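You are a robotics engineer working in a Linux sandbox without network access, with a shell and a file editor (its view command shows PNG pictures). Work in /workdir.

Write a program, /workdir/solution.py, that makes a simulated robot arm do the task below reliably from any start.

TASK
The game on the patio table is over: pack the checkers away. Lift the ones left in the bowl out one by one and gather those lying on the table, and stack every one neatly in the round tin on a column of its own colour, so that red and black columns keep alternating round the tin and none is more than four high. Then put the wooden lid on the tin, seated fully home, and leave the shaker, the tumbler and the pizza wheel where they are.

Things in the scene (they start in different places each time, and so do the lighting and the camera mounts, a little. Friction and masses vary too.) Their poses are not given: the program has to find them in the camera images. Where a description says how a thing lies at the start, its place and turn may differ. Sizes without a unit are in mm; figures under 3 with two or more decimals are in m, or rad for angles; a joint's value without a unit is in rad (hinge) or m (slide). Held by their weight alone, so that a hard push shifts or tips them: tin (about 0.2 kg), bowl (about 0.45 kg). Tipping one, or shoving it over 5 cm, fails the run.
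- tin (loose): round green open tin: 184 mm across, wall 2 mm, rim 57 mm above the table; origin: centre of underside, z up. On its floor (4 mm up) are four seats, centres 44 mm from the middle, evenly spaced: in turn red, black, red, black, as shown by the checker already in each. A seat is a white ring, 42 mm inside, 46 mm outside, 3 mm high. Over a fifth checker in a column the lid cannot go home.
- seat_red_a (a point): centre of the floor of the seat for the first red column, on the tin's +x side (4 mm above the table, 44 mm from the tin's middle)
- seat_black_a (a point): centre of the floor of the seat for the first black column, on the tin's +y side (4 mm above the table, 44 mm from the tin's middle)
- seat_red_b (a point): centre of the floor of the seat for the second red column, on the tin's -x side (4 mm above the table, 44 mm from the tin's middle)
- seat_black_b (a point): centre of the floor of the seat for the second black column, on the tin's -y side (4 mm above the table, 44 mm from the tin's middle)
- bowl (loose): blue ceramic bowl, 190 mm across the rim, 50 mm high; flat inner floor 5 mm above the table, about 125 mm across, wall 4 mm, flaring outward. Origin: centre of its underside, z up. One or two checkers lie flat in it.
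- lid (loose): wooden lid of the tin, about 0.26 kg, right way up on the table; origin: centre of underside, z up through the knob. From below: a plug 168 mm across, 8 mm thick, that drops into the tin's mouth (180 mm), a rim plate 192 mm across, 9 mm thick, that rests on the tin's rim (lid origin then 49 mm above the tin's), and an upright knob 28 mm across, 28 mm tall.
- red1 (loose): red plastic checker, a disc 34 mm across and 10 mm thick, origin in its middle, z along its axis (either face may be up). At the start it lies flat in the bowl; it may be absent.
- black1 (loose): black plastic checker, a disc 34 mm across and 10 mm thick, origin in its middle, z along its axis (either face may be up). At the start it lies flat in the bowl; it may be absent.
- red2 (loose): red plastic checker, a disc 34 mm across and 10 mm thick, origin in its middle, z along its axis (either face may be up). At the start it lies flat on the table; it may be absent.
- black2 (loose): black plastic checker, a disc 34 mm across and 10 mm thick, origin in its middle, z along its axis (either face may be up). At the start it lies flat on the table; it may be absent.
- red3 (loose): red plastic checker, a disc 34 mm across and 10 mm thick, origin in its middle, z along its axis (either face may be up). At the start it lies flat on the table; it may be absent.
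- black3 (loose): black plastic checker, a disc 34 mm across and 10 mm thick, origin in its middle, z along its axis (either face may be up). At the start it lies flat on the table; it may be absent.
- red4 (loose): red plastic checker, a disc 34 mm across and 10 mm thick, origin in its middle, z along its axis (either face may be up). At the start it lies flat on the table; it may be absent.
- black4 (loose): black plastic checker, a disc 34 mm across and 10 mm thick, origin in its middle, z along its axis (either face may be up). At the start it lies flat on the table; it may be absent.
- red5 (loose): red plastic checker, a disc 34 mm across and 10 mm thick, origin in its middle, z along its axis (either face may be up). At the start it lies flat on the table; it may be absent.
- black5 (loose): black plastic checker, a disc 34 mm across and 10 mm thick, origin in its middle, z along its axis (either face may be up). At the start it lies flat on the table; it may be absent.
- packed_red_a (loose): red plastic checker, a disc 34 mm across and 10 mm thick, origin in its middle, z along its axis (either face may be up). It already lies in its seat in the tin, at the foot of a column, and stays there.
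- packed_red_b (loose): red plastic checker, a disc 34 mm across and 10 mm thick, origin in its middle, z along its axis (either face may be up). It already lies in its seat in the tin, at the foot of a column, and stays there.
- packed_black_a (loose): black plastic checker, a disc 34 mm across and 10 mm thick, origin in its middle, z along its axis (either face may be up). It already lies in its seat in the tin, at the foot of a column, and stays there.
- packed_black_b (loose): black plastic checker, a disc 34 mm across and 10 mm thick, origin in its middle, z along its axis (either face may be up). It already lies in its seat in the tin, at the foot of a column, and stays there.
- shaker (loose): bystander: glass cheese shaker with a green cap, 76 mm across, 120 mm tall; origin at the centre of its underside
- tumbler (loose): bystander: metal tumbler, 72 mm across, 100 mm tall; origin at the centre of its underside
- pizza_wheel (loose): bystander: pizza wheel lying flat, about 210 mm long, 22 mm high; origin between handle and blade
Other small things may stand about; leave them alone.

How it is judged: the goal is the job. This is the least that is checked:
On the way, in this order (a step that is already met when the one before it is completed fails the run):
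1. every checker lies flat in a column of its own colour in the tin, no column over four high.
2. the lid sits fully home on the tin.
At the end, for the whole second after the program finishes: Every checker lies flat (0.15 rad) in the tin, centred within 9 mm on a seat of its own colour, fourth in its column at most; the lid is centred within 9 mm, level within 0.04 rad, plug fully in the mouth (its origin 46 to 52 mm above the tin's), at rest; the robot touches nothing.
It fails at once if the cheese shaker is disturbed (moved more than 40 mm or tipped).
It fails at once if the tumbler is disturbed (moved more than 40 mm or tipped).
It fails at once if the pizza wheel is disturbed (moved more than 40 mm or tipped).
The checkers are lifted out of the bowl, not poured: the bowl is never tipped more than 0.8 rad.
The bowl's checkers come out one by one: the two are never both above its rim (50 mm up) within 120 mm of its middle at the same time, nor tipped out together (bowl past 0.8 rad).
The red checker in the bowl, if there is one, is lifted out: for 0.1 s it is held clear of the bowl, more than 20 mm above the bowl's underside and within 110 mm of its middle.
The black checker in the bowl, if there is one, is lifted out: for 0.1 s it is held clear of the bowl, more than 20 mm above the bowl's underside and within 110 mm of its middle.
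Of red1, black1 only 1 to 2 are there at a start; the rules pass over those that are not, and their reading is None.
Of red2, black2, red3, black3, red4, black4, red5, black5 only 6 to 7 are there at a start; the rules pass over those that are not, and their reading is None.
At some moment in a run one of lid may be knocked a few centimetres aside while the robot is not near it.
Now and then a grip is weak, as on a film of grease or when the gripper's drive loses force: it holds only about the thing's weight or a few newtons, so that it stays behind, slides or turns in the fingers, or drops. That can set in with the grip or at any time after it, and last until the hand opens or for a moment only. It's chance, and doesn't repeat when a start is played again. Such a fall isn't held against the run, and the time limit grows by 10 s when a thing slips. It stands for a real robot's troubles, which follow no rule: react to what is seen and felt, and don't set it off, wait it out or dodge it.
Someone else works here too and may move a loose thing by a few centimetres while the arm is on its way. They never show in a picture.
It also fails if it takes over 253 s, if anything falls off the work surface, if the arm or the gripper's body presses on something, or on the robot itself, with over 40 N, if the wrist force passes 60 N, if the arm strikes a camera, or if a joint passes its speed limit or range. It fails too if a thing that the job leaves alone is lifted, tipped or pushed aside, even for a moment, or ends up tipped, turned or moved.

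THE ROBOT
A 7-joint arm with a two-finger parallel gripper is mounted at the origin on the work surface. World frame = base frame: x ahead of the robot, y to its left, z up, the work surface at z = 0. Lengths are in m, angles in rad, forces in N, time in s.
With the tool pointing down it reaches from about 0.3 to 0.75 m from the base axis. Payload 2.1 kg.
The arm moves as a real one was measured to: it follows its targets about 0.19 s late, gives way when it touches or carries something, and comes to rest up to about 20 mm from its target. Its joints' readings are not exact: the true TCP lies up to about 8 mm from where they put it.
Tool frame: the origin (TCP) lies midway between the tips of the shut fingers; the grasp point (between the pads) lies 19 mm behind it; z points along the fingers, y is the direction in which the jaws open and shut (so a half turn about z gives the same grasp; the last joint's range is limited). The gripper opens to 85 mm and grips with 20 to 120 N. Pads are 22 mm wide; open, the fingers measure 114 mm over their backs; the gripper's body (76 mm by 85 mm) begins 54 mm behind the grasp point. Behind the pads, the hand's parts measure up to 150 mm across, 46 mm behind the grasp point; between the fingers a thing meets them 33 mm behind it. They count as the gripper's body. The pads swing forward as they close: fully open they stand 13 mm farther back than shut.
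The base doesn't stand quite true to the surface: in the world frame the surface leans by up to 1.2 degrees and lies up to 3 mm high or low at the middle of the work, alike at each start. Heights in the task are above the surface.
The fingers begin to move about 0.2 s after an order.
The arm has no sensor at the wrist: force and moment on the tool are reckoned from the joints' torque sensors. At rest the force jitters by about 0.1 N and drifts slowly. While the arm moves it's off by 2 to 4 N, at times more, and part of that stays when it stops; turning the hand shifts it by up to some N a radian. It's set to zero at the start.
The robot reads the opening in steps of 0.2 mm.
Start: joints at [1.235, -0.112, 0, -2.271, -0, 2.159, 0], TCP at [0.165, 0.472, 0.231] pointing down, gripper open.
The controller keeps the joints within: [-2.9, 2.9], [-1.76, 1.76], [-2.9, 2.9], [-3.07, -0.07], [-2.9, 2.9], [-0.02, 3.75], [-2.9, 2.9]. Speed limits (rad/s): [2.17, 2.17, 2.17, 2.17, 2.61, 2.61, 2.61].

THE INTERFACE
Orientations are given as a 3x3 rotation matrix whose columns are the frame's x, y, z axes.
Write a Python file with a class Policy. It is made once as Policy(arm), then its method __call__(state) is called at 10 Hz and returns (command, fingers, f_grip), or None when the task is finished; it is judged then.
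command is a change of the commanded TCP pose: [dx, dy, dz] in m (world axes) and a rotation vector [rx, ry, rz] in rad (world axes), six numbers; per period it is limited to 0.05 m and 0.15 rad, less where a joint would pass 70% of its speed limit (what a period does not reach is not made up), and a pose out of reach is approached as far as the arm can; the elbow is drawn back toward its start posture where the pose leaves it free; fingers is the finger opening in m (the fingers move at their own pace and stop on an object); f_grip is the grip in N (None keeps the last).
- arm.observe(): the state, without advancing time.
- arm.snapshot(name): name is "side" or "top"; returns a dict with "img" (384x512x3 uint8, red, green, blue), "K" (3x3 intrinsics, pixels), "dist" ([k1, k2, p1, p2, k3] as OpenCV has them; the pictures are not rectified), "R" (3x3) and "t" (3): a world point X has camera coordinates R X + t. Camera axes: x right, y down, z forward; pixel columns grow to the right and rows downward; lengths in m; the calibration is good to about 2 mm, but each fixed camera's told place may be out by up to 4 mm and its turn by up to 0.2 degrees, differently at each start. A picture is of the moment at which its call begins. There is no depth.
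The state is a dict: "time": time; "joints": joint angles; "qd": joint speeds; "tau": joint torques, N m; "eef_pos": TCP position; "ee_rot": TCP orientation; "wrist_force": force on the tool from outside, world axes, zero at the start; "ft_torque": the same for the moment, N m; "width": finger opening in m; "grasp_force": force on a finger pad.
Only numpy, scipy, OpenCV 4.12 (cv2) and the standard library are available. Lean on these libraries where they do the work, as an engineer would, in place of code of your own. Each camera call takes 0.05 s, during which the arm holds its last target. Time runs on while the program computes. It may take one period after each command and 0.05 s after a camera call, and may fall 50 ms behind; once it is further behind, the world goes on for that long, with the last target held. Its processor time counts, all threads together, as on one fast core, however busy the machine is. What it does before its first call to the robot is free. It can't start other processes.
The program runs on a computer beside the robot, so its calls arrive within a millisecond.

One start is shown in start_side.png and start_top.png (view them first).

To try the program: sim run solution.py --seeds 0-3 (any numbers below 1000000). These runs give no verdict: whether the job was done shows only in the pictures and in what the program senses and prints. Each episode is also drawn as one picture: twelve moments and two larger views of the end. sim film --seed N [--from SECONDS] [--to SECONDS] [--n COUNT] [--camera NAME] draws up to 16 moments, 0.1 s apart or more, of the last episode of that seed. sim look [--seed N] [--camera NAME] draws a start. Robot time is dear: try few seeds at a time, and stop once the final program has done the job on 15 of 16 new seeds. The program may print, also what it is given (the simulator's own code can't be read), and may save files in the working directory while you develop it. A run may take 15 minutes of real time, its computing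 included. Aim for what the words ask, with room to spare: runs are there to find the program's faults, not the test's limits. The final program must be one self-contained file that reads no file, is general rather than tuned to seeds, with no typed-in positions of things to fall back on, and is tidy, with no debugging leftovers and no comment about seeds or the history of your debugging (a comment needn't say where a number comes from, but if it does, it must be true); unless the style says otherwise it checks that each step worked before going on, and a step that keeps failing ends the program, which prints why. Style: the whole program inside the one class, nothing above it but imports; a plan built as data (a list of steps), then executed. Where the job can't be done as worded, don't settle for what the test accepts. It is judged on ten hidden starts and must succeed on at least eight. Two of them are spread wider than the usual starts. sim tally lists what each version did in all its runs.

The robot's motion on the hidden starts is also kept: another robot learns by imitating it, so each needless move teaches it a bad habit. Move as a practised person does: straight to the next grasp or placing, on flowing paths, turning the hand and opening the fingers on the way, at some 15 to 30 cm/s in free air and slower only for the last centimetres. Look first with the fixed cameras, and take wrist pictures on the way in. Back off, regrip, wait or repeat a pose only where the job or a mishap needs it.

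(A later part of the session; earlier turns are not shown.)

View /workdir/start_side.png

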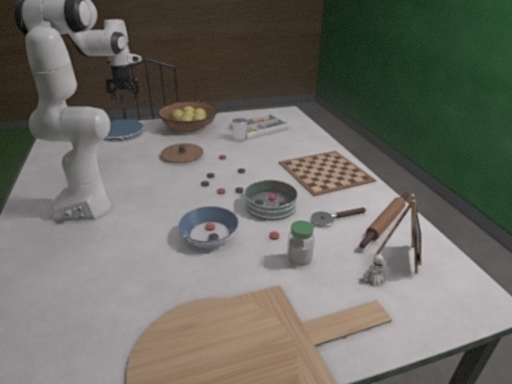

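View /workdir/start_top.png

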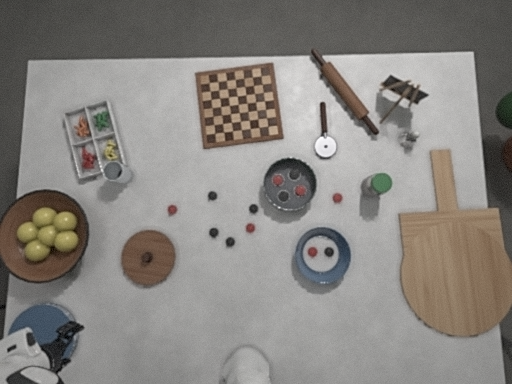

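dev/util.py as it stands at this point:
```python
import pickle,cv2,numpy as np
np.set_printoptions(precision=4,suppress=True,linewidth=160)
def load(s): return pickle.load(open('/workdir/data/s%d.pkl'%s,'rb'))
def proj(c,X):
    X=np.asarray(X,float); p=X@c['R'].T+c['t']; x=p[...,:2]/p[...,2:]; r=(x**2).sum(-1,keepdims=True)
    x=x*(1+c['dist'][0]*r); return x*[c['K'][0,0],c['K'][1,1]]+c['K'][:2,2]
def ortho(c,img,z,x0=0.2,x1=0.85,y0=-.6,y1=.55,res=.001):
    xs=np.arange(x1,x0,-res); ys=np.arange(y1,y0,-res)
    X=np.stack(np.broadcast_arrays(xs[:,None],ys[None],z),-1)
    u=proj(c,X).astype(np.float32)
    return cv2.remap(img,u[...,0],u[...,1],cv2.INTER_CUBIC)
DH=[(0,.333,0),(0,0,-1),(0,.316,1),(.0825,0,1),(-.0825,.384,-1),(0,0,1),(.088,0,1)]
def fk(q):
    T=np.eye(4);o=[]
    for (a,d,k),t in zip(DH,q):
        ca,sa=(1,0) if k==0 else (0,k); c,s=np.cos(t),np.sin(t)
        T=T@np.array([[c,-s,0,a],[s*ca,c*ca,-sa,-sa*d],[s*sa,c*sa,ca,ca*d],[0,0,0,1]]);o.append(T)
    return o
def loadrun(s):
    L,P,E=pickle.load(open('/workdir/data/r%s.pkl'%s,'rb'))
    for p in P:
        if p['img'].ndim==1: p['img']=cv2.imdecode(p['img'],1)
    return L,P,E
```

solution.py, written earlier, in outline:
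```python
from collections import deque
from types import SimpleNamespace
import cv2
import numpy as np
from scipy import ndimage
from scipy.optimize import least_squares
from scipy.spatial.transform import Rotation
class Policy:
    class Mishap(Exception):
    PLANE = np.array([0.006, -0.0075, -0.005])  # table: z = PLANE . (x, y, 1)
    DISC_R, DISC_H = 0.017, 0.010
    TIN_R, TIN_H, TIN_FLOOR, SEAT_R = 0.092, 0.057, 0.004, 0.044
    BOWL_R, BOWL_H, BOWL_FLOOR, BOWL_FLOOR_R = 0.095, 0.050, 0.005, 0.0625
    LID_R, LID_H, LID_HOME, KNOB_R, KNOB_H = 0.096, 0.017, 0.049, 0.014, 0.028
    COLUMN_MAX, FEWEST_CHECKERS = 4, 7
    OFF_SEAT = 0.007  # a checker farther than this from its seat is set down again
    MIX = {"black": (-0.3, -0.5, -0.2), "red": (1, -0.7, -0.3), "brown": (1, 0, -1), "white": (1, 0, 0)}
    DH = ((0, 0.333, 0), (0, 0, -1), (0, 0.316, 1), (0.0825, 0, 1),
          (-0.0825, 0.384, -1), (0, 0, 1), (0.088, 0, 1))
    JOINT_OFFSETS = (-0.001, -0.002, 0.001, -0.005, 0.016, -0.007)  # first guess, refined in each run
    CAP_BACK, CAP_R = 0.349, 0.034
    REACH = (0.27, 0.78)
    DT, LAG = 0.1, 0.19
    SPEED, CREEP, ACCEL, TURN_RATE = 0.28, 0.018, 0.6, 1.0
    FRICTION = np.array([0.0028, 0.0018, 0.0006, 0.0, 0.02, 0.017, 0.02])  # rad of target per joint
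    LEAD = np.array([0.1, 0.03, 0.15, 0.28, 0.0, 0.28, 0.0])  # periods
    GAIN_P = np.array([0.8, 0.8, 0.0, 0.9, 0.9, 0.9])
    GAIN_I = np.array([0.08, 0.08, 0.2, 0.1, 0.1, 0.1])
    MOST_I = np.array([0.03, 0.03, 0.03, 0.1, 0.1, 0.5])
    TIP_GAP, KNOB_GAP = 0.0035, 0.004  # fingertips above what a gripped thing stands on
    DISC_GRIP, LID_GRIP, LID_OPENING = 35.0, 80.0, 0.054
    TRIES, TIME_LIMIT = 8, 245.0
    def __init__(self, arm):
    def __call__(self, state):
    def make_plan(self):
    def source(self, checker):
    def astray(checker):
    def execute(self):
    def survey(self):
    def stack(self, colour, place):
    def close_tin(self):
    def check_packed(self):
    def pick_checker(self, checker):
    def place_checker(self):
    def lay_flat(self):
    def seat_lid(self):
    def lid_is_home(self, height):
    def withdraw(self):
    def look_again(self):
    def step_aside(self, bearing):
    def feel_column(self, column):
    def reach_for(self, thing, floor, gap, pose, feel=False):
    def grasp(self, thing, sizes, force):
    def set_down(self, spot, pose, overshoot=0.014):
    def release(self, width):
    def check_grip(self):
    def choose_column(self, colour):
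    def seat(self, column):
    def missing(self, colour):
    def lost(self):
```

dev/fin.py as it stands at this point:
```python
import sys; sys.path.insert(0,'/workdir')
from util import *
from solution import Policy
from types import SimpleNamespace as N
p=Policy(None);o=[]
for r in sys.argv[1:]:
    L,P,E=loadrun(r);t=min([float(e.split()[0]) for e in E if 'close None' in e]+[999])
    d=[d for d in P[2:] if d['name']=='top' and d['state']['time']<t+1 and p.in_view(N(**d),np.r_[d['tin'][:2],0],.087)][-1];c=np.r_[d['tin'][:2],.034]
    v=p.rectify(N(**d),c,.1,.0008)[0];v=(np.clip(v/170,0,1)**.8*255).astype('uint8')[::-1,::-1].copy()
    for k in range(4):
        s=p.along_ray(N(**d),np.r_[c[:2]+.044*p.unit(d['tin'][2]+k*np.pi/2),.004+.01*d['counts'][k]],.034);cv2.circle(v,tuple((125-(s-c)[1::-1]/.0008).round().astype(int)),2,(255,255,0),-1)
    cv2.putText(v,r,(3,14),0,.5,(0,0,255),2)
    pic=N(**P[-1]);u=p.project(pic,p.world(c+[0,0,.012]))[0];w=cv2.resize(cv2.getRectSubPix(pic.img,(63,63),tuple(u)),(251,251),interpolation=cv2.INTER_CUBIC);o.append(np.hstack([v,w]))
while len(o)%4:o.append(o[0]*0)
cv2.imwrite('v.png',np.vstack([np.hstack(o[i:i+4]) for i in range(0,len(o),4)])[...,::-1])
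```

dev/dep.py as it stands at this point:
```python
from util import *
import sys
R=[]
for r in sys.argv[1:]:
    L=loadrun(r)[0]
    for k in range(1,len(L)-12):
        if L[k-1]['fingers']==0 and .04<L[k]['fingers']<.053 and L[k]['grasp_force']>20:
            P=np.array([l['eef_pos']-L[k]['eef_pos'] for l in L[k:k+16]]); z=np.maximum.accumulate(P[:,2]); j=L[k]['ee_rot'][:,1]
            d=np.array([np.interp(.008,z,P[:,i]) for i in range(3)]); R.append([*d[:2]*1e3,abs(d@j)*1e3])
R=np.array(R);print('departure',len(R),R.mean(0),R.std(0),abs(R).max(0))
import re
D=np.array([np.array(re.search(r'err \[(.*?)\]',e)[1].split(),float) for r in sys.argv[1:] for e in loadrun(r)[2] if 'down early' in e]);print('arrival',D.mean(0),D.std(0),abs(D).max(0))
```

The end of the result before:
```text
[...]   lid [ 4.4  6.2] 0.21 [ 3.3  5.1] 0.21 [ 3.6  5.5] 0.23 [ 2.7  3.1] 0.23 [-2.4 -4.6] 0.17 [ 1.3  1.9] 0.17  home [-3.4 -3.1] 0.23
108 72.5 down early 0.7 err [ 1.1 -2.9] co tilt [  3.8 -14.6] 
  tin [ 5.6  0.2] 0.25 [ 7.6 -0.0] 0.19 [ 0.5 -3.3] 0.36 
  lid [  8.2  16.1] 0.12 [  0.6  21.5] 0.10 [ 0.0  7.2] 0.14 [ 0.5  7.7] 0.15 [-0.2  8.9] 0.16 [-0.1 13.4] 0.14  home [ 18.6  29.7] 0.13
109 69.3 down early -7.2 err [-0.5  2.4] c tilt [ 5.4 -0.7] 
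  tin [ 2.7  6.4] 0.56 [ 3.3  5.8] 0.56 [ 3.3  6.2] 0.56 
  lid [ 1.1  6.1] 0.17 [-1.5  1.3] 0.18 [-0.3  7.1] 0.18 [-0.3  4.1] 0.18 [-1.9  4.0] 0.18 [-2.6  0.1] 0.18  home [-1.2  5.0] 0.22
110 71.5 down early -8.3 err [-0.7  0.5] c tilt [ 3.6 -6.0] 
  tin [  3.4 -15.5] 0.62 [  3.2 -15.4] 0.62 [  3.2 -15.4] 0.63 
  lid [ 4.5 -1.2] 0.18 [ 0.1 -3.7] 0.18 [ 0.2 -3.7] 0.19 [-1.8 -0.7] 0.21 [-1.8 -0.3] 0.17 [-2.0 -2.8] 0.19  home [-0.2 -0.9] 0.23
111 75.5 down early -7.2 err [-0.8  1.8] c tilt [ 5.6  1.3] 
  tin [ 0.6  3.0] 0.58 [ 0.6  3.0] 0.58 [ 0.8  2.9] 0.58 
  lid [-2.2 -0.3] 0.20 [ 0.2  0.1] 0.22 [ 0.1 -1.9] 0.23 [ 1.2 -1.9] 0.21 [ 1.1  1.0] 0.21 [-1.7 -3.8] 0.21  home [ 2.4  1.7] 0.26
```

```bash
cd /workdir/dev && cat > rim.py <<'E'
import sys; sys.path.insert(0,'/workdir')
from util import *
from solution import Policy
from types import SimpleNamespace as N
p=Policy(None);o=[]
for r in sys.argv[1:]:
    L,P,E=loadrun(r);t=min([float(e.split()[0]) for e in E if 'close None' in e]+[999])
    d=[d for d in P[2:] if d['name']=='top' and d['state']['time']<t+1 and p.in_view(N(**d),np.r_[d['tin'][:2],0],.087)][-1];c=np.r_[d['tin'][:2],.057]
    print(r,t,d['state']['time'],d['eye'])
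    v=p.rectify(N(**d),c,.12,.0006)[0];v=(np.clip(v/200,0,1)**.8*255).astype('uint8')[::-1,::-1].copy()
    for a in np.arange(36)*np.pi/18: cv2.circle(v,tuple((200+.091/.0006*p.unit(a)).round().astype(int)),1,(255,255,0),-1)
    cv2.putText(v,r,(3,14),0,.5,(0,0,255),2);o.append(v)
    t1=[float(e.split()[0]) for e in E if 'down' in e and float(e.split()[0])>t][0]
    d=[d for d in P[2:] if d['name']=='top' and d['state']['time']<t1][-1];st=d['state'];c=np.r_[d['tin'][:2],st['eef_pos'][2]]
    v=p.rectify(N(**d),c,.14,.0007)[0];v=(np.clip(v/200,0,1)**.8*255).astype('uint8')[::-1,::-1].copy();o.append(v)
cv2.imwrite('v.png',np.vstack([np.hstack(o[i:i+4]) for i in range(0,len(o),4)])[...,::-1])
E
python3 rim.py 100 101 103 105 108 109
```

View /workdir/dev/v.png

```text
100 75.4 76.1167 [ 0.4461 -0.0389  1.164 ]
101 69.4 70.0583 [ 0.4511 -0.0206  1.1759]
103 70.1 70.7917 [ 0.4389 -0.0271  1.1805]
105 64.1 64.8417 [ 0.4354 -0.0476  1.1957]
108 67.5 68.2167 [ 0.4474 -0.035   1.1848]
109 64.7 65.4333 [ 0.4396 -0.0406  1.1757]
```

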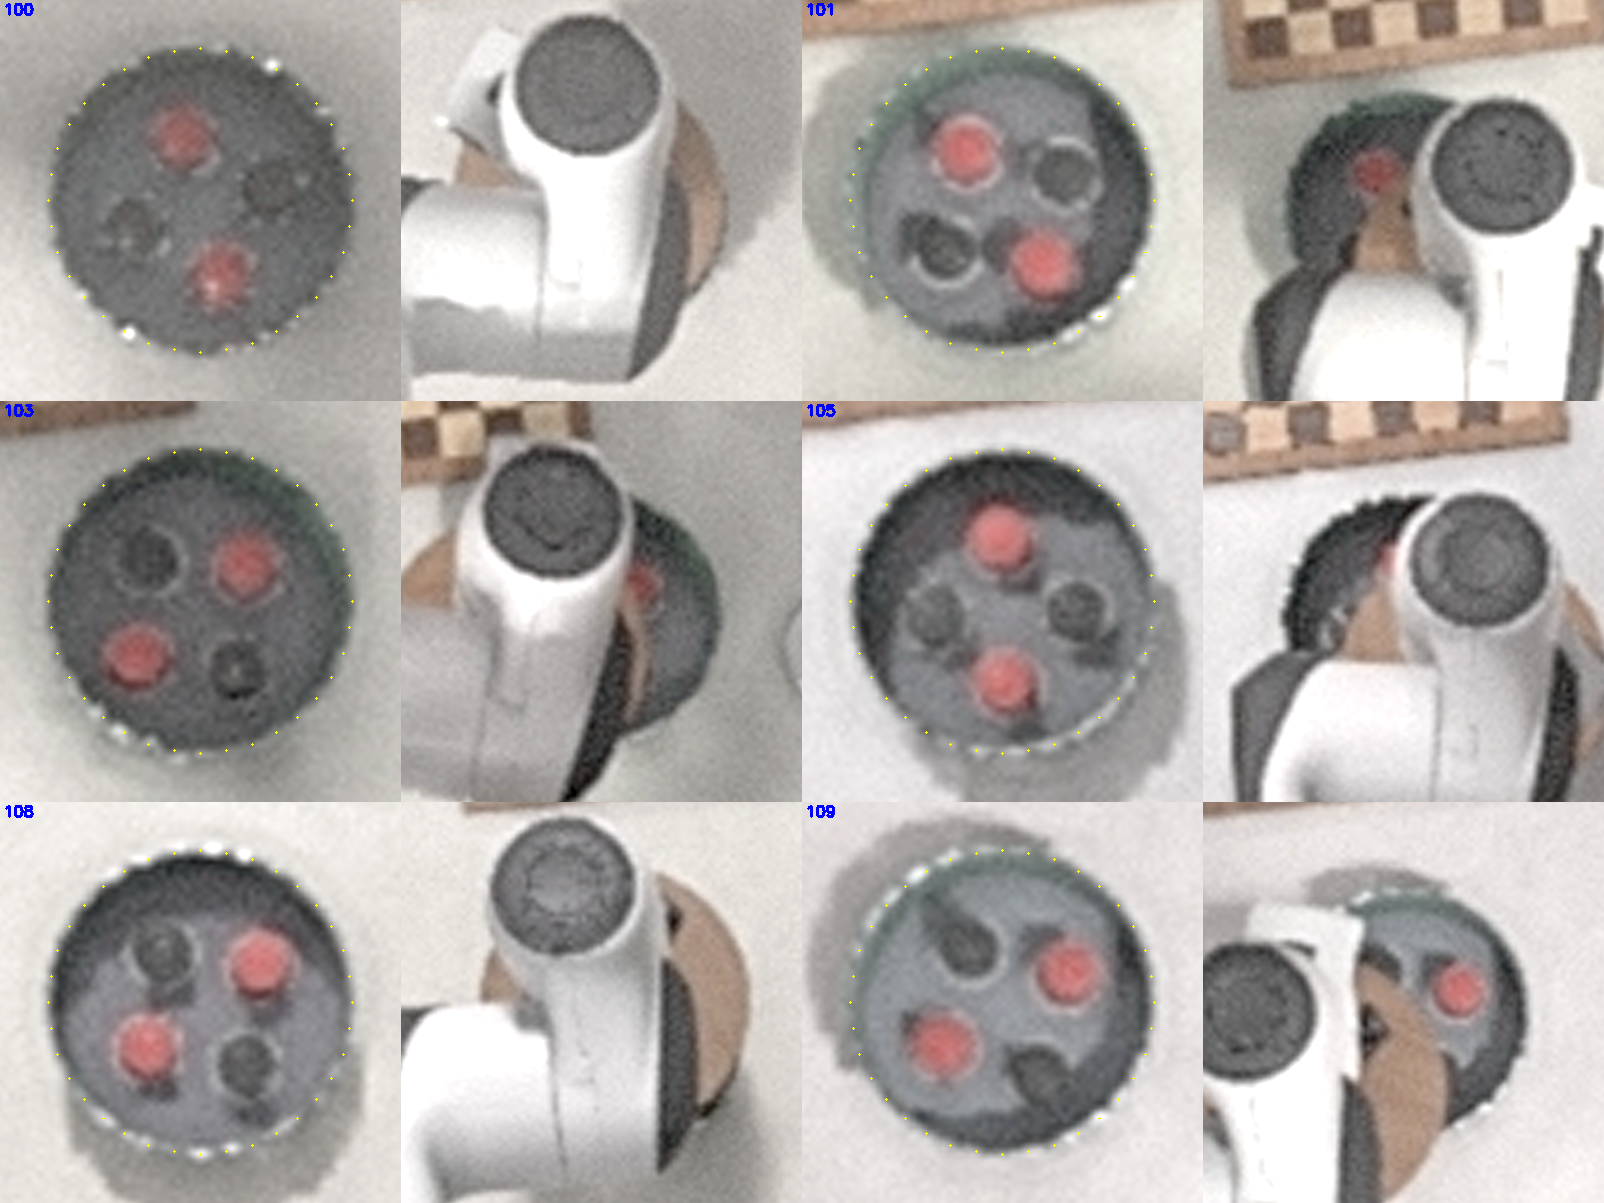

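```bash
cd /workdir/dev && cat > lt.py <<'E'
from util import *
import sys
np.set_printoptions(precision=1,floatmode='fixed',sign=' ')
for r in sys.argv[1:]:
    L,P,E=pickle.load(open('../data/r%s.pkl'%r,'rb'))
    t=min([float(e.split()[0]) for e in E if 'close None' in e]+[999])
    D=[e for e in E if 'down' in e and float(e.split()[0])>t];t1=float(D[0].split()[0]);print(r,[e[:40] for e in D])
    l=[l for l in L if l['time']<t+.3][-1];print(' pick tilt',l['ee_rot'][:2,2]*1e3)
    for l in L:
        if t1-1.3<=l['time']<=t1+.35:
            print('%.2f'%l['time'],l['ref'][2:3]*1e3,(l['eef_pos']-l['ref'][:3])*1e3,l['ee_rot'][:2,2]*1e3,l['wrist_force'],l['ft_torque']*10)
E
python3 lt.py 100 103 105 108 109 102
```

```text
100 ['80.6 down early -3.1 err [0.8 1.6] corr ', '82.8 down early -8.1 err [0.7 1.5] corr ']
 pick tilt [ 4.9 -8.3]
79.37 [ 87.2] [ 0.2 -0.5 21.4] [-0.0 -2.1] [ 1.2  1.1 -2.5] [-0.3 -1.4  0.7]
79.52 [ 83.9] [  0.4   1.2  13.8] [-1.0 -4.1] [ 1.2  1.5 -1.9] [ 0.0 -1.6  0.8]
79.62 [ 81.5] [  0.7   1.9  11.8] [-0.7 -4.3] [ 1.9  1.6 -1.1] [ 0.2 -2.3  0.8]
79.77 [ 79.7] [ 1.0  1.7  9.0] [ 0.9 -3.8] [ 2.2  1.9 -0.9] [ 0.2 -2.4  1.1]
79.87 [ 77.9] [ 1.0  1.0  8.6] [ 1.8 -3.3] [ 1.4  1.1 -1.0] [-0.4 -2.0  0.7]
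79.97 [ 76.1] [ 0.8  0.6  8.4] [ 2.6 -2.6] [ 1.9  0.7 -1.1] [-0.6 -2.1  0.6]
80.07 [ 74.3] [ 0.5  0.6  8.1] [ 3.1 -1.7] [ 1.3  0.6 -1.8] [-0.6 -1.5  0.5]
80.17 [ 72.5] [ 0.3  1.1  7.6] [ 3.3 -0.8] [ 0.6  0.9 -2.2] [-0.3 -1.1  0.4]
80.27 [ 70.7] [ 0.3  1.7  7.0] [ 3.3 -0.1] [ 0.7  1.5 -2.4] [ 0.0 -1.0  0.6]
80.37 [ 68.9] [ 0.4  2.0  6.4] [ 3.5  0.5] [ 1.1  2.1 -1.1] [ 0.2 -1.6  0.9]
80.47 [ 67.1] [ 0.5  1.7  6.9] [ 3.9  1.1] [ 2.0  2.0  0.8] [ 2.4  0.8  1.2]
80.57 [ 79.6] [ 0.8  1.4 -6.0] [ 5.2  2.0] [ 1.2  1.6  0.6] [ 1.5  0.6  1.4]
80.67 [ 85.0] [  0.8   1.3 -12.1] [ 5.3  2.8] [ 1.2  2.2  1.0] [ 2.8  0.3  1.4]
80.77 [ 92.3] [  0.4   1.2 -19.2] [ 3.7  2.0] [ 3.1  2.3  0.6] [ 2.8 -4.8  0.2]
80.92 [ 102.1] [ -1.3   0.6 -27.5] [-2.1 -3.4] [ 3.2  1.9 -2.1] [-0.6 -4.4  1.0]
103 ['75.9 down early -1.5 err [-0.9  0.7] cor', '78.1 down early -7.3 err [2.3 0.7] corr ']
 pick tilt [ 2.2 -8.3]
74.69 [ 79.0] [-1.7  4.0  6.0] [ 3.4 -0.6] [-1.0 -1.6 -2.9] [-4.0  2.2 -3.1]
74.79 [ 79.0] [-1.7  3.7  4.0] [ 3.7  0.6] [-0.3 -1.3 -2.7] [-3.6  1.0 -2.3]
74.89 [ 77.2] [-1.5  2.8  4.4] [ 5.0  1.7] [-1.1 -1.4 -2.6] [-3.6  2.4 -2.7]
74.99 [ 77.2] [-1.4  2.1  3.1] [ 5.8  2.9] [-1.6 -1.6 -3.1] [-3.7  4.3 -3.1]
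75.09 [ 77.2] [-1.2  2.0  2.1] [ 6.6  4.1] [-1.0 -1.2 -2.8] [-3.0  2.6 -2.1]
75.19 [ 77.2] [-1.1  2.3  1.0] [ 6.2  3.3] [-1.5 -1.9 -3.4] [-4.1  4.4 -3.7]
75.29 [ 77.2] [-1.3  2.5  0.3] [ 4.9  0.0] [-1.1 -2.4 -3.6] [-5.1  4.1 -4.3]
75.39 [ 77.2] [-1.3  2.3 -0.0] [ 4.1 -3.2] [-0.8 -2.3 -3.8] [-4.7  3.8 -4.0]
75.49 [ 75.4] [-1.2  2.0  1.7] [ 4.4 -4.3] [-0.6 -1.9 -3.8] [-3.9  3.3 -3.3]
75.59 [ 73.6] [-1.2  1.4  3.4] [ 5.1 -3.4] [-0.4 -1.1 -3.1] [-2.4  1.9 -1.7]
75.69 [ 71.8] [-1.1  0.8  4.9] [ 6.0 -1.9] [-0.3 -1.1 -2.9] [-2.5  1.4 -1.5]
75.79 [ 70.0] [-1.0  0.6  5.8] [ 6.5 -1.3] [ 0.8 -0.7 -1.5] [-1.4  1.0 -0.4]
75.89 [ 81.6] [-0.9  0.6 -6.0] [ 6.3 -2.2] [ 0.3 -0.7 -0.5] [-1.6  2.1  0.2]
75.99 [ 87.0] [ -0.8   0.7 -11.5] [ 6.0 -3.9] [ 0.2 -0.8  0.1] [-1.9  2.4 -0.2]
76.09 [ 94.3] [ -1.2   0.8 -18.3] [ 2.9 -6.0] [ 0.2 -0.3 -2.9] [-1.0  0.8 -0.2]
76.24 [ 104.1] [ -1.9   1.5 -26.8] [-4.6 -7.3] [ 0.2 -0.6 -4.0] [-1.1  1.6 -0.8]
105 ['69.0 down early -2.5 err [-0.9 -3.3] cor', '71.6 down early -8.5 err [ 1.9 -0.7] cor']
 pick tilt [ 2.8 -5.1]
67.74 [ 90.2] [-13.2  -2.8  17.7] [ 2.0 -8.7] [ 1.2 -9.0 -3.1] [13.8 -0.5  9.4]
67.84 [ 86.1] [-8.2  0.5 17.0] [ 2.7 -8.2] [-0.6 -9.2 -3.1] [13.7 -0.9  6.8]
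67.99 [ 83.2] [-3.5  0.0 12.2] [ 5.8 -8.9] [-0.5 -9.7 -2.5] [11.3 -0.1  7.2]
68.09 [ 81.0] [-2.5 -1.5  9.6] [ 5.2 -9.9] [-0.5 -9.8 -1.5] [ 8.9  1.0  7.2]
68.24 [ 79.2] [-2.3 -3.0  6.0] [  3.8 -11.9] [ 0.6 -9.4 -1.9] [ 9.2  2.5  9.4]
68.34 [ 79.2] [-2.2 -2.8  3.8] [  3.6 -13.0] [-0.3 -9.9 -2.0] [ 10.5   1.3   8.1]
68.44 [ 77.4] [-1.9 -2.1  4.1] [  4.4 -14.4] [ 0.2 -9.4 -2.2] [ 10.8   1.4   8.6]
68.54 [ 75.6] [-1.6 -1.4  4.7] [  5.1 -15.7] [ 0.4 -9.6 -2.6] [ 12.2   1.5   9.5]
68.64 [ 73.8] [-1.4 -1.3  5.5] [  5.6 -17.2] [ 0.0 -9.4 -2.9] [ 12.8   0.5   8.3]
68.74 [ 72.0] [-1.2 -1.9  6.0] [  6.0 -18.7] [ 0.2 -9.0 -2.3] [ 11.4   1.3   8.5]
68.84 [ 70.2] [-1.2 -2.9  6.0] [  5.9 -19.8] [-0.2 -9.5 -2.4] [ 11.4   0.6   7.8]
68.94 [ 68.4] [-1.1 -3.2  6.0] [  5.8 -18.7] [-0.5 -8.5  0.4] [ 10.5   3.6   6.9]
69.04 [ 80.5] [-0.9 -3.1 -6.0] [  6.1 -18.2] [-0.4 -9.2 -0.6] [ 10.5   2.0   7.6]
69.14 [ 85.9] [ -0.7  -2.9 -11.5] [  6.5 -17.8] [ -0.2 -10.0  -0.3] [ 9.8  2.1  8.8]
69.24 [ 93.2] [ -1.1  -2.0 -18.5] [  3.9 -14.1] [-1.2 -9.4 -2.7] [12.2 -1.7  5.9]
108 ['72.5 down early 0.7 err [ 1.1 -2.9] corr', '74.3 down early 0.6 err [ 2.1 -2.8] corr', '76.1 down early 0.3 err [ 1.9 -1. ] corr', '77.9 down early 0.3 err [ 1.7 -0.3] corr', '87.1 down early 1.1 err [2.4 1.4] corr [', '88.9 down early 1.2 err [ 2.4 -0.3] corr', '90.6 down early 1.8 err [0.1 0.3] corr [', '92.2 down early 2.2 err [0.2 0.2] corr [', '102.0 down early -2.1 err [2.3 1.1] corr', '103.8 down early 0.1 err [ 0.5 -0. ] cor', '105.5 down early 1.5 err [0.1 0.7] corr ', '107.2 down early 3.2 err [0. 1.] corr [ ', '116.7 down early -1.7 err [ 1.  -0.3] co', '118.7 down early -1.5 err [ 1.2 -0.4] co', '120.5 down early -1.0 err [0.6 0.3] corr', '122.5 down early 0.1 err [0.7 0.5] corr ', '132.2 down early -2.0 err [ 2.6 -1.1] co', '134.1 down early -0.6 err [ 0.3 -0.6] co', '135.9 down early 0.5 err [0.7 1.1] corr ', '137.7 down early 1.2 err [0.5 0.7] corr ', '147.2 down early -1.1 err [ 1.7 -0.1] co', '149.2 down early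 -0.9 err [ 0.9 -0.3] co', '151.0 down early -1.0 err [1.3 0.1] corr', '152.9 down early -1.0 err [ 0.5 -0.2] co', '162.3 down early -0.5 err [ 1.2 -0.3] co', '164.1 down early -0.4 err [ 0.8 -0.3] co', '166.0 down early -0.4 err [1.4 0.8] corr', '167.8 down early -0.4 err [ 1.1 -0.1] co']
 pick tilt [ 5.0 -5.9]
71.22 [ 104.3] [ 1.9 -9.3 49.1] [  7.7 -18.9] [-0.6 -4.3 -2.6] [-2.6  0.5  0.6]
71.37 [ 96.0] [ 1.0 -1.2 33.1] [  5.0 -16.8] [-2.3 -4.6 -3.3] [-2.8  2.2  0.9]
71.47 [ 90.0] [ 0.8 -0.8 25.9] [  1.8 -14.4] [-1.9 -4.9 -2.3] [-3.0  2.0  1.0]
71.62 [ 85.7] [ 1.3 -2.5 16.4] [  0.1 -12.3] [-1.4 -5.9 -3.1] [-4.5  1.3  0.9]
71.72 [ 82.6] [ 1.8 -3.2 14.2] [  0.3 -11.9] [-2.3 -5.3 -2.6] [-3.9  2.1  1.2]
71.87 [ 80.4] [ 2.1 -2.8 11.0] [  1.7 -12.4] [-1.0 -5.2 -3.6] [-4.1  0.8  0.7]
71.97 [ 78.6] [ 2.0 -2.2 10.2] [  2.4 -12.9] [-1.4 -5.7 -2.9] [-4.2  1.2  0.9]
72.07 [ 76.8] [ 1.7 -1.6  9.6] [  3.3 -13.7] [-2.8 -5.4 -2.9] [-4.0  2.5  1.3]
72.17 [ 75.0] [ 1.3 -1.5  8.9] [  3.8 -14.6] [-2.6 -4.7 -2.5] [-3.1  2.4  1.2]
72.27 [ 73.2] [ 0.9 -1.8  8.2] [  4.1 -15.5] [-1.1 -5.1 -1.8] [-3.3  1.0  0.7]
72.37 [ 71.4] [ 0.8 -2.3  7.5] [  4.3 -16.3] [-1.5 -3.9 -1.7] [-2.1  1.5  0.7]
72.47 [ 82.8] [ 1.2 -2.7 -6.0] [  5.4 -17.0] [-2.0 -3.2  1.7] [ 0.6  1.9  1.0]
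72.57 [ 88.2] [  1.9  -2.7 -11.6] [  8.0 -17.6] [-1.5 -4.3  1.9] [-1.2  1.4  0.7]
72.67 [ 95.5] [  1.4  -2.3 -18.8] [  6.1 -15.8] [-0.8 -3.7  0.2] [-0.8 -1.5  0.4]
72.82 [ 105.3] [ -1.4  -1.8 -27.0] [ -3.8 -11.4] [-1.2 -5.1 -3.0] [-3.8  1.0  0.7]
109 ['69.3 down early -7.2 err [-0.5  2.4] cor']
 pick tilt [  0.3 -11.2]
68.08 [ 83.9] [-4.7 -1.2 15.9] [ 6.0 -7.3] [ 0.4  0.7 -2.1] [ 0.7  0.5 -0.5]
68.18 [ 81.3] [-2.9 -0.7 13.3] [ 6.1 -7.9] [-0.2  0.3 -0.7] [ 3.3  1.3  0.7]
68.33 [ 79.4] [-2.5  1.3  8.0] [ 4.2 -7.2] [ 1.0 -0.1 -1.1] [ 3.3  1.2 -1.7]
68.43 [ 77.6] [-2.4  2.0  6.7] [ 3.5 -6.4] [ 0.6  0.6 -1.3] [ 3.0  1.1 -1.3]
68.53 [ 75.8] [-2.2  1.9  6.3] [ 3.9 -5.4] [ 0.5  0.0 -1.7] [ 1.7  1.0 -0.9]
68.63 [ 74.0] [-1.8  1.2  6.3] [ 4.9 -4.3] [ 0.4  0.6 -1.4] [ 2.4  1.2 -0.9]
68.73 [ 72.2] [-1.5  0.6  6.3] [ 5.6 -3.1] [ 0.3  0.3 -1.1] [ 2.4  1.2 -0.5]
68.83 [ 70.4] [-1.4  0.5  6.2] [ 5.7 -1.9] [ 0.1  0.2 -1.3] [ 2.1  1.1 -0.4]
68.93 [ 68.6] [-1.4  1.2  5.9] [ 5.4 -0.7] [-0.5  0.6 -1.7] [ 1.4  1.2  0.8]
69.03 [ 66.8] [-1.4  2.1  5.6] [ 5.3  0.3] [-0.4  1.0 -1.8] [ 1.3  1.1  0.5]
69.13 [ 65.0] [-1.0  2.2  5.4] [ 6.2  1.0] [ 0.0  1.0 -1.5] [ 1.9  1.1 -0.2]
69.23 [ 63.2] [-0.8  2.3  5.5] [ 6.7  1.7] [-0.8  1.7  1.5] [-0.5  3.3 -1.0]
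69.33 [ 70.7] [-0.5  2.2 -2.0] [ 7.4  2.5] [-1.1  2.0  1.7] [ 0.4  3.7 -0.4]
69.43 [ 70.7] [-0.4  2.1 -2.0] [ 7.7  2.5] [-1.4  1.8  1.6] [ 0.3  3.9 -0.0]
69.63 [ 70.7] [ 1.2  1.8 -0.8] [ 10.8   2.1] [-0.8  1.4  0.7] [ 1.1  1.6  0.5]
102 ['70.9 down early -8.6 err [ 0.5 -1.5] cor']
 pick tilt [ 1.7 -3.7]
69.70 [ 76.5] [-1.7 -1.5  2.1] [  6.4 -16.6] [-0.7  1.0 -3.5] [ 0.4  1.2  0.3]
69.80 [ 76.5] [-1.6 -2.2  1.0] [  6.3 -18.1] [ 0.5  1.4 -2.9] [ 0.5  0.9  0.2]
69.90 [ 76.5] [-1.5 -2.9  0.3] [  5.8 -17.9] [ 1.2  0.7 -2.3] [ 0.2  0.6  0.1]
70.00 [ 76.5] [-1.5 -2.7 -0.1] [  5.4 -14.8] [ 1.3  1.0 -2.6] [ 0.1  0.6  0.1]
70.10 [ 74.7] [-1.4 -1.9  1.6] [  5.2 -11.3] [ 0.5  0.1 -3.1] [-0.1  0.8 -0.1]
70.20 [ 72.9] [-1.4 -0.9  3.5] [  5.2 -10.0] [ 0.4  0.4 -3.3] [ 0.1  0.9  0.1]
70.30 [ 71.1] [-1.2 -0.5  5.0] [  6.1 -11.2] [ 0.6  0.3 -2.2] [ 0.2  0.8 -0.1]
70.40 [ 69.3] [-0.9 -0.4  5.8] [  6.9 -12.9] [ 0.3  0.4 -1.7] [ 0.3  0.6  0.1]
70.50 [ 67.5] [-0.9 -1.0  5.8] [  6.8 -14.4] [-0.3 -0.2 -1.9] [ 0.2  0.7  0.0]
70.60 [ 65.7] [-0.9 -1.5  5.5] [  6.2 -14.5] [-0.6  1.1 -1.5] [ 0.4  0.8  0.4]
70.70 [ 63.9] [-0.9 -1.8  5.1] [  5.7 -13.2] [-0.8  1.2 -0.9] [ 0.3  1.0  0.4]
70.80 [ 62.1] [-0.2 -1.7  5.6] [  8.0 -11.5] [-1.0  1.0  1.0] [ 0.9  1.3  0.3]
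70.90 [ 69.7] [ 0.4 -1.4 -2.0] [ 10.3 -11.2] [-0.9  1.0  1.6] [ 0.3  1.8  0.4]
71.00 [ 69.7] [ 0.6 -1.3 -2.0] [ 10.9 -11.7] [-0.9  1.0  1.2] [ 0.9  1.6  0.4]
71.20 [ 69.7] [ 1.8 -0.7 -1.0] [ 13.3 -12.0] [-1.0  0.7  0.1] [ 0.1  1.5  0.2]
```

```bash
cd /workdir/dev && cat > pl.py <<'E'
from util import *
import sys,re
np.set_printoptions(precision=1,floatmode='fixed',sign=' ')
V=lambda s:np.array(s.split(),float)
rows=[]
for r in sys.argv[1:]:
    L,P,E=pickle.load(open('../data/r%s.pkl'%r,'rb'));T=np.array([l['time'] for l in L]);at=lambda e:L[abs(T-float(e.split()[0])).argmin()]
    pend=[]
    for e in E:
        if ' close ' in e: c=e
        if 'down' in e: pend.append((c,e))
        if 'COLS' in e:
            m=re.findall(r'([rb])\d\*\[(.*?)\]',e)
            if len(m)==1==len(pend):
                c0,d=pend[0];a,b=at(c0),at(d);err=V(re.search(r'err \[(.*?)\]',d)[1]);v=V(m[0][1])-err
                rows.append((int(r),m[0][0]=='r',*v,*(a['eef_pos']-b['eef_pos'])[:2],*a['ee_rot'][:2,0],*b['ee_rot'][:2,0],*err))
            pend=[]
R=np.array(rows);R=R[np.abs(R[:,2:4]).max(1)<7]
for col in (1,0):
  for s in (1,-1):
    k=(np.sign(R[:,5])==s)&(R[:,1]==col);print(col,s,k.sum(),R[k,2:4].mean(0),R[k,2:4].std(0),'err',R[k,10:].mean(0),R[k,10:].std(0))
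for r in np.unique(R[:,0]):
    k=(R[:,0]==r)&(R[:,1]==1);print(r,*[str(x[2:4])+'%+.2f'%x[5] for x in R[k]])
E
python3 pl.py 100 101 102 103 104 105 106 107 108 109 110 111
cat > lf.py <<'E'
import sys; sys.path.insert(0,'/workdir')
from util import *
import solution
from types import SimpleNamespace as N
np.set_printoptions(precision=1,floatmode='fixed',sign=' ')
o=[]
for r in sys.argv[1:]:
    L,P,E=loadrun(r);t=min([float(e.split()[0]) for e in E if 'close None' in e]+[999])
    p=solution.Policy(None);p.find_vessels(N(**P[0]));print(r,end=' ');last=p.lid.spot*0
    for d in P:
        if d['name']=='top' and d['state']['time']<t+.2:
            pic=N(**d);p.find_vessels(pic);full=p.in_view(pic,p.lid.spot,.1)
            if p.gap(last,p.lid.spot)>.0008: last=p.lid.spot;print('%.1f'%(d['state']['time']-t),last[:2]*1e3,'FP'[not full],end=' ')
            if full: keep=pic,p.lid.spot
    print()
    pic,c=keep;c=c+[0,0,.017]
    v=p.rectify(pic,c,.12,.0006)[0];v=(np.clip(v/220,0,1)*255).astype('uint8')[::-1,::-1].copy()
    for s in np.vstack([p.hoop(c,.096)[::2],p.hoop(c+[0,0,.028],.014)[::2]]): cv2.circle(v,tuple((200-(p.along_ray(pic,s,.017)-c)[1::-1]/.0006).round().astype(int)),1,(255,255,0),-1)
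    cv2.putText(v,r,(3,14),0,.5,(0,0,255),2);o.append(v)
cv2.imwrite('v.png',np.vstack([np.hstack(o[i:i+4]) for i in range(0,len(o),4)])[...,::-1])
E
OPENBLAS_NUM_THREADS=1 python3 lf.py 100 101 102 103 104 105 106 107 108 109 110 111
```

View /workdir/dev/v.png

```text
1 1 17 [ 0.9  0.5] [ 0.8  1.0] err [ 0.0  0.3] [ 0.8  1.1]
1 -1 9 [ 0.8 -0.5] [ 0.5  0.9] err [ 0.1  0.1] [ 1.1  0.7]
0 1 17 [-1.1 -0.1] [ 1.2  1.3] err [ 0.1  0.4] [ 0.9  1.1]
0 -1 13 [-0.6 -0.8] [ 1.6  1.2] err [-0.0  0.1] [ 1.3  0.9]
100.0 [ 1.9  0.3]+0.19
101.0 [ 1.1 -0.1]+0.27 [ 0.4 -1.1]-0.13 [ 1.5  1.1]+0.04 [ 0.2 -1.1]-0.21
102.0 [ 0.7  2.0]+0.25 [ 0.5  0.6]+0.25 [ 0.9  0.8]-0.02
103.0 [ 0.5  1.5]+0.24 [ 2.2  1.2]+0.36
104.0 [ 0.5  2.7]+0.32
105.0 [ 2.2 -0.3]+0.30 [ 2.3  1.3]+0.15 [ 0.8  1.1]-0.23
106.0 [ 0.2  0.5]+0.17
107.0 [-0.2  0.1]+0.16 [ 0.3  0.9]+0.13
108.0 [ 0.6 -1.0]+0.23
109.0 [ 0.2 -0.2]+0.08 [ 0.7 -1.9]-0.13
110.0 [ 1.6  0.2]-0.44 [-0.5 -0.4]+0.19 [ 0.8 -0.8]-0.29
111.0 [ 0.6 -1.1]+0.04 [ 1.5 -0.6]-0.12 [-0.1 -0.7]-0.23
100 -75.4 [ 522.6  409.0] F -74.4 [ 522.7  410.2] F -73.9 [ 523.4  409.3] F -73.4 [ 522.5  410.2] F -65.6 [ 523.3  409.7] F -63.5 [ 522.5  410.6] F -62.6 [ 523.0  409.4] F -61.1 [ 522.6  410.3] F -57.8 [ 559.1  412.6] F -57.3 [ 559.9  411.8] F -55.4 [ 559.2  413.0] F -51.9 [ 558.9  413.8] F -50.9 [ 558.0  413.4] F -50.4 [ 559.9  413.2] F -48.3 [ 558.5  413.5] F -47.8 [ 559.8  413.0] F -46.3 [ 558.6  413.0] F -43.3 [ 559.5  413.0] F -40.8 [ 558.8  413.4] F -40.3 [ 558.5  414.7] F -36.1 [ 559.4  415.1] P -35.6 [ 559.2  413.4] F -33.9 [ 559.6  412.3] F -33.0 [ 559.4  413.2] F -30.9 [ 560.5  411.6] F -30.4 [ 559.0  413.3] F -28.4 [ 559.5  412.7] F -25.5 [ 559.0  413.3] F -23.0 [ 560.1  413.0] F -22.5 [ 558.7  412.8] F -22.0 [ 560.2  412.8] F -21.5 [ 558.0  413.7] F -21.0 [ 561.2  411.3] F -19.7 [ 559.5  413.1] F -18.3 [ 558.4  413.3] F -16.3 [ 559.6  412.7] P -15.8 [ 561.1  412.1] P -15.3 [ 558.3  413.5] F -14.8 [ 559.5  413.3] F -12.2 [ 560.9  411.7] F -11.7 [ 559.7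  413.1] F -9.9 [ 558.8  413.7] F -7.9 [ 559.5  413.0] F 
101 -69.4 [ 434.1 -382.2] F -64.5 [ 434.9 -382.2] F -59.4 [ 433.6 -382.3] F -58.9 [ 434.5 -382.2] F -57.9 [ 435.0 -381.3] F -56.4 [ 434.3 -382.1] F -51.4 [ 435.2 -381.7] F -50.9 [ 433.7 -382.8] F -49.9 [ 435.4 -381.6] F -49.4 [ 434.7 -382.1] F -46.2 [ 435.5 -381.6] F -45.3 [ 434.4 -382.2] F -44.8 [ 434.8 -381.2] F -44.3 [ 433.4 -383.2] F -43.8 [ 434.4 -381.6] F -41.8 [ 434.0 -382.5] F -40.8 [ 434.9 -381.8] F -39.4 [ 383.9 -361.9] F -36.5 [ 383.5 -360.4] F -35.9 [ 383.7 -361.2] F -35.4 [ 383.4 -362.2] P -34.9 [ 383.4 -361.3] F -34.4 [ 384.3 -362.3] F -31.7 [ 383.7 -361.4] F -30.7 [ 382.9 -361.2] F -27.7 [ 383.5 -362.2] P -25.5 [ 383.8 -361.3] F -22.7 [ 383.6 -362.1] F -21.7 [ 384.0 -360.3] F -21.2 [ 383.8 -362.0] F -18.5 [ 383.7 -360.6] F -17.5 [ 384.0 -361.8] F -14.2 [ 383.2 -361.2] F -11.4 [ 383.5 -362.0] F -10.9 [ 384.1 -361.3] F -9.1 [ 383.8 -362.0] F -8.1 [ 383.9 -361.2] F -3.8 [ 383.6 -362.4] F 
102 -65.2 [ 333.7 -340.4] F -64.7 [ 334.2 -342.6] F -64.2 [ 334.2 -340.4] F -63.7 [ 334.7 -341.5] F -63.2 [ 334.8 -339.7] F -62.7 [ 334.2 -341.5] F -59.6 [ 335.2 -342.3] F -59.1 [ 333.7 -340.3] F -58.6 [ 334.6 -342.3] F -58.1 [ 334.7 -339.9] F -56.1 [ 334.2 -341.7] F -55.7 [ 335.3 -341.2] F -55.2 [ 334.0 -339.9] F -54.7 [ 334.6 -340.8] F -54.2 [ 333.7 -340.4] F -52.3 [ 334.0 -341.9] F -51.9 [ 335.2 -342.6] F -51.4 [ 334.1 -341.8] F -50.9 [ 335.2 -340.8] F -50.4 [ 334.0 -340.6] F -48.1 [ 335.5 -341.5] F -47.7 [ 333.6 -340.9] F -46.7 [ 334.7 -340.9] F -44.6 [ 334.6 -341.9] F -44.1 [ 335.2 -341.3] F -43.6 [ 335.1 -340.5] F -43.1 [ 334.2 -340.5] F -39.7 [ 335.6 -339.6] F -39.2 [ 334.9 -341.8] F -37.9 [ 334.0 -340.7] F -37.4 [ 334.4 -339.7] F -36.9 [ 335.2 -341.0] F -36.4 [ 334.5 -341.9] F -35.9 [ 333.9 -340.8] F -33.6 [ 334.6 -341.7] F -33.1 [ 333.6 -340.9] F -32.6 [ 334.5 -339.6] F -28.9 [ 335.4 -342.0] F -27.2 [ 334.3 -340.2] F -26.8 [ 334.0 -341.1] F -26.2 [ 335.4 -341.5] F -25.8 [ 334.6 -340.5] F -25.2 [ 334.4 -342.1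] F -23.4 [ 336.3 -341.5] F -22.4 [ 333.0 -340.1] F -21.9 [ 333.9 -341.4] F -20.2 [ 333.8 -339.8] F -19.8 [ 334.9 -342.2] F -18.2 [ 335.0 -340.7] F -17.1 [ 334.2 -341.3] F -16.1 [ 336.4 -341.3] F -15.1 [ 369.7 -326.7] F -12.5 [ 371.2 -327.6] F -12.0 [ 368.8 -327.1] P -7.3 [ 369.7 -326.7] F -6.8 [ 369.9 -328.0] F -5.4 [ 369.5 -326.7] F -5.0 [ 370.5 -327.0] F -4.5 [ 368.6 -327.1] F -4.0 [ 370.8 -327.8] F -3.5 [ 370.2 -327.1] F 
103 -70.1 [ 456.9  318.0] F -69.1 [ 457.7  318.7] F -68.6 [ 456.2  318.1] F -58.6 [ 455.4  317.8] F -57.7 [ 456.5  317.9] F -56.7 [ 455.7  318.3] F -54.2 [ 455.8  317.4] F -52.2 [ 456.7  317.9] F -50.2 [ 455.5  318.0] F -47.4 [ 456.6  318.0] F -46.9 [ 455.3  317.9] F -38.2 [ 441.1  359.0] P -37.7 [ 433.7  379.8] F -30.2 [ 434.5  379.5] F -29.2 [ 433.2  379.9] F -18.9 [ 434.0  380.0] F -5.8 [ 433.1  379.7] F -4.9 [ 434.1  379.9] F -4.4 [ 433.2  380.0] F 
104 -67.5 [ 458.7  237.9] F -11.6 [ 397.6  273.8] F -11.2 [ 398.7  274.6] F -10.7 [ 397.7  273.9] F -3.3 [ 396.2  273.7] F -2.8 [ 398.2  274.7] F 
105 -64.1 [ 394.4 -375.2] F -63.1 [ 393.0 -375.1] F -58.2 [ 393.7 -375.5] F -54.8 [ 393.0 -374.2] F -54.4 [ 393.6 -374.9] F -52.9 [ 393.3 -374.0] F -51.6 [ 394.1 -374.7] F -51.1 [ 394.1 -375.6] F -50.6 [ 393.0 -375.3] F -49.6 [ 393.1 -374.4] F -46.7 [ 393.4 -373.4] F -42.1 [ 393.2 -375.5] P -41.6 [ 392.8 -372.8] F -39.8 [ 393.2 -373.7] F -39.4 [ 393.3 -376.2] F -38.9 [ 393.2 -373.6] F -34.9 [ 392.9 -375.0] P -34.4 [ 393.3 -373.4] F -32.2 [ 393.6 -375.1] F -31.3 [ 392.7 -375.1] F -30.3 [ 392.7 -374.1] F -28.7 [ 394.0 -374.7] F -27.7 [ 393.1 -376.0] F -27.2 [ 392.6 -375.1] F -26.7 [ 393.4 -374.3] F -25.4 [ 393.9 -375.8] F -25.0 [ 393.6 -375.0] F -24.5 [ 393.3 -374.0] F -22.3 [ 392.8 -374.8] F -21.3 [ 350.8 -349.2] F -18.3 [ 351.6 -347.5] F -17.9 [ 350.5 -348.1] F -17.4 [ 349.5 -348.1] F -16.4 [ 351.6 -347.6] P -15.4 [ 350.7 -346.7] P -14.9 [ 350.5 -347.5] P -13.9 [ 350.2 -348.5] F -11.2 [ 349.1 -349.0] F -10.7 [ 348.5 -348.5] F -10.2 [ 351.8 -347.8] F -8.4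 [ 351.9 -348.6] F -6.9 [ 350.7 -349.1] F -5.3 [ 350.6 -348.0] F -4.4 [ 351.5 -347.8] F -3.9 [ 349.2 -348.5] F 
106 -58.9 [ 478.9  247.0] F -20.1 [ 479.3  247.8] P -11.9 [ 479.2  246.7] P -6.3 [ 470.5  210.9] P -4.4 [ 470.9  211.9] F 
107 -63.5 [ 343.4 -294.1] F -57.8 [ 344.3 -294.2] F -53.9 [ 343.2 -293.8] F -49.1 [ 343.7 -293.1] P -47.1 [ 343.6 -294.2] P -46.1 [ 363.8 -328.2] F -43.7 [ 363.6 -329.1] F -42.7 [ 363.8 -328.3] F -38.4 [ 364.1 -329.1] F -36.7 [ 364.1 -328.1] F -34.7 [ 364.0 -329.0] F -19.2 [ 363.6 -328.0] P -18.8 [ 364.1 -328.7] P -4.5 [ 363.2 -328.4] F -4.0 [ 364.7 -328.6] F 
108 -67.5 [ 519.8 -367.6] F -20.7 [ 551.4 -395.3] F 
109 -64.7 [ 376.3  272.3] F -60.2 [ 375.9  271.3] F -59.7 [ 375.6  272.5] F -56.5 [ 376.0  271.8] F -56.0 [ 375.2  272.2] F -55.5 [ 375.9  272.8] F -52.6 [ 376.2  271.9] F -49.6 [ 375.7  272.6] F -49.1 [ 376.0  271.3] F -48.6 [ 375.9  272.2] F -46.3 [ 374.8  272.1] F -43.0 [ 376.3  271.8] F -41.5 [ 375.3  273.3] F -41.0 [ 376.2  272.6] P -31.5 [ 375.7  271.4] F -29.7 [ 375.7  272.2] F -22.6 [ 376.6  272.0] F -22.1 [ 376.1  271.2] F -21.6 [ 375.8  272.1] F -11.9 [ 375.2  273.2] F -11.5 [ 375.9  271.5] P -5.0 [ 376.3  273.0] P -4.6 [ 375.6  272.1] P 
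110 -67.3 [ 388.3  347.4] F -65.3 [ 388.5  348.5] F -64.3 [ 387.5  348.3] F -63.8 [ 388.3  346.8] F -63.3 [ 388.5  348.5] F -60.2 [ 388.2  347.1] F -59.8 [ 388.4  348.4] F -59.3 [ 387.6  348.0] F -58.8 [ 388.7  347.7] F -57.3 [ 387.0  347.2] F -55.0 [ 388.2  346.9] P -54.5 [ 387.1  347.2] P -52.4 [ 387.8  348.4] F -51.8 [ 387.2  347.4] F -50.8 [ 387.9  348.7] F -48.3 [ 389.4  348.6] P -47.8 [ 389.2  350.1] P -47.3 [ 389.5  347.9] F -46.8 [ 387.9  348.3] F -45.8 [ 387.6  346.8] F -45.3 [ 387.6  347.9] F -44.8 [ 387.6  346.8] F -44.3 [ 388.7  345.5] F -43.8 [ 388.9  347.5] P -42.3 [ 388.5  349.5] P -41.9 [ 389.5  348.5] P -41.4 [ 388.7  349.5] P -34.3 [ 388.1  348.3] P -33.9 [ 387.5  346.4] P -32.4 [ 388.2  348.1] F -30.4 [ 391.5  325.9] F -29.9 [ 397.8  307.2] F -28.9 [ 396.1  307.1] F -17.7 [ 397.0  307.9] F -17.2 [ 398.0  307.4] F -14.4 [ 397.1  307.0] F -13.9 [ 397.9  306.1] F -13.4 [ 398.1  307.2] P -11.5 [ 397.9  308.1] P -11.0 [ 397.9  306.4] P -10.0 [ 396.6  306.5] F -9.5 [ 396.4  307.4] F -8.1 [ 397.1  306.5] F -7.6 [ 398.0  307.3] F -7.1 [ 397.1  307.4] F -6.6 [ 397.0  306.2] F -3.9 [ 397.6  307.2] P -3.5 [ 398.4  308.0] P 
111 -70.6 [ 345.8  296.7] F -66.1 [ 345.8  295.5] F -61.2 [ 346.3  296.4] F -57.9 [ 346.3  297.3] F -56.9 [ 345.5  296.0] F -45.3 [ 394.1  331.4] F -31.3 [ 393.8  330.6] F -25.8 [ 394.2  331.4] F -23.9 [ 392.5  331.1] F -22.9 [ 392.7  332.6] F -22.4 [ 394.6  331.8] F -21.4 [ 394.1  331.1] F
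```

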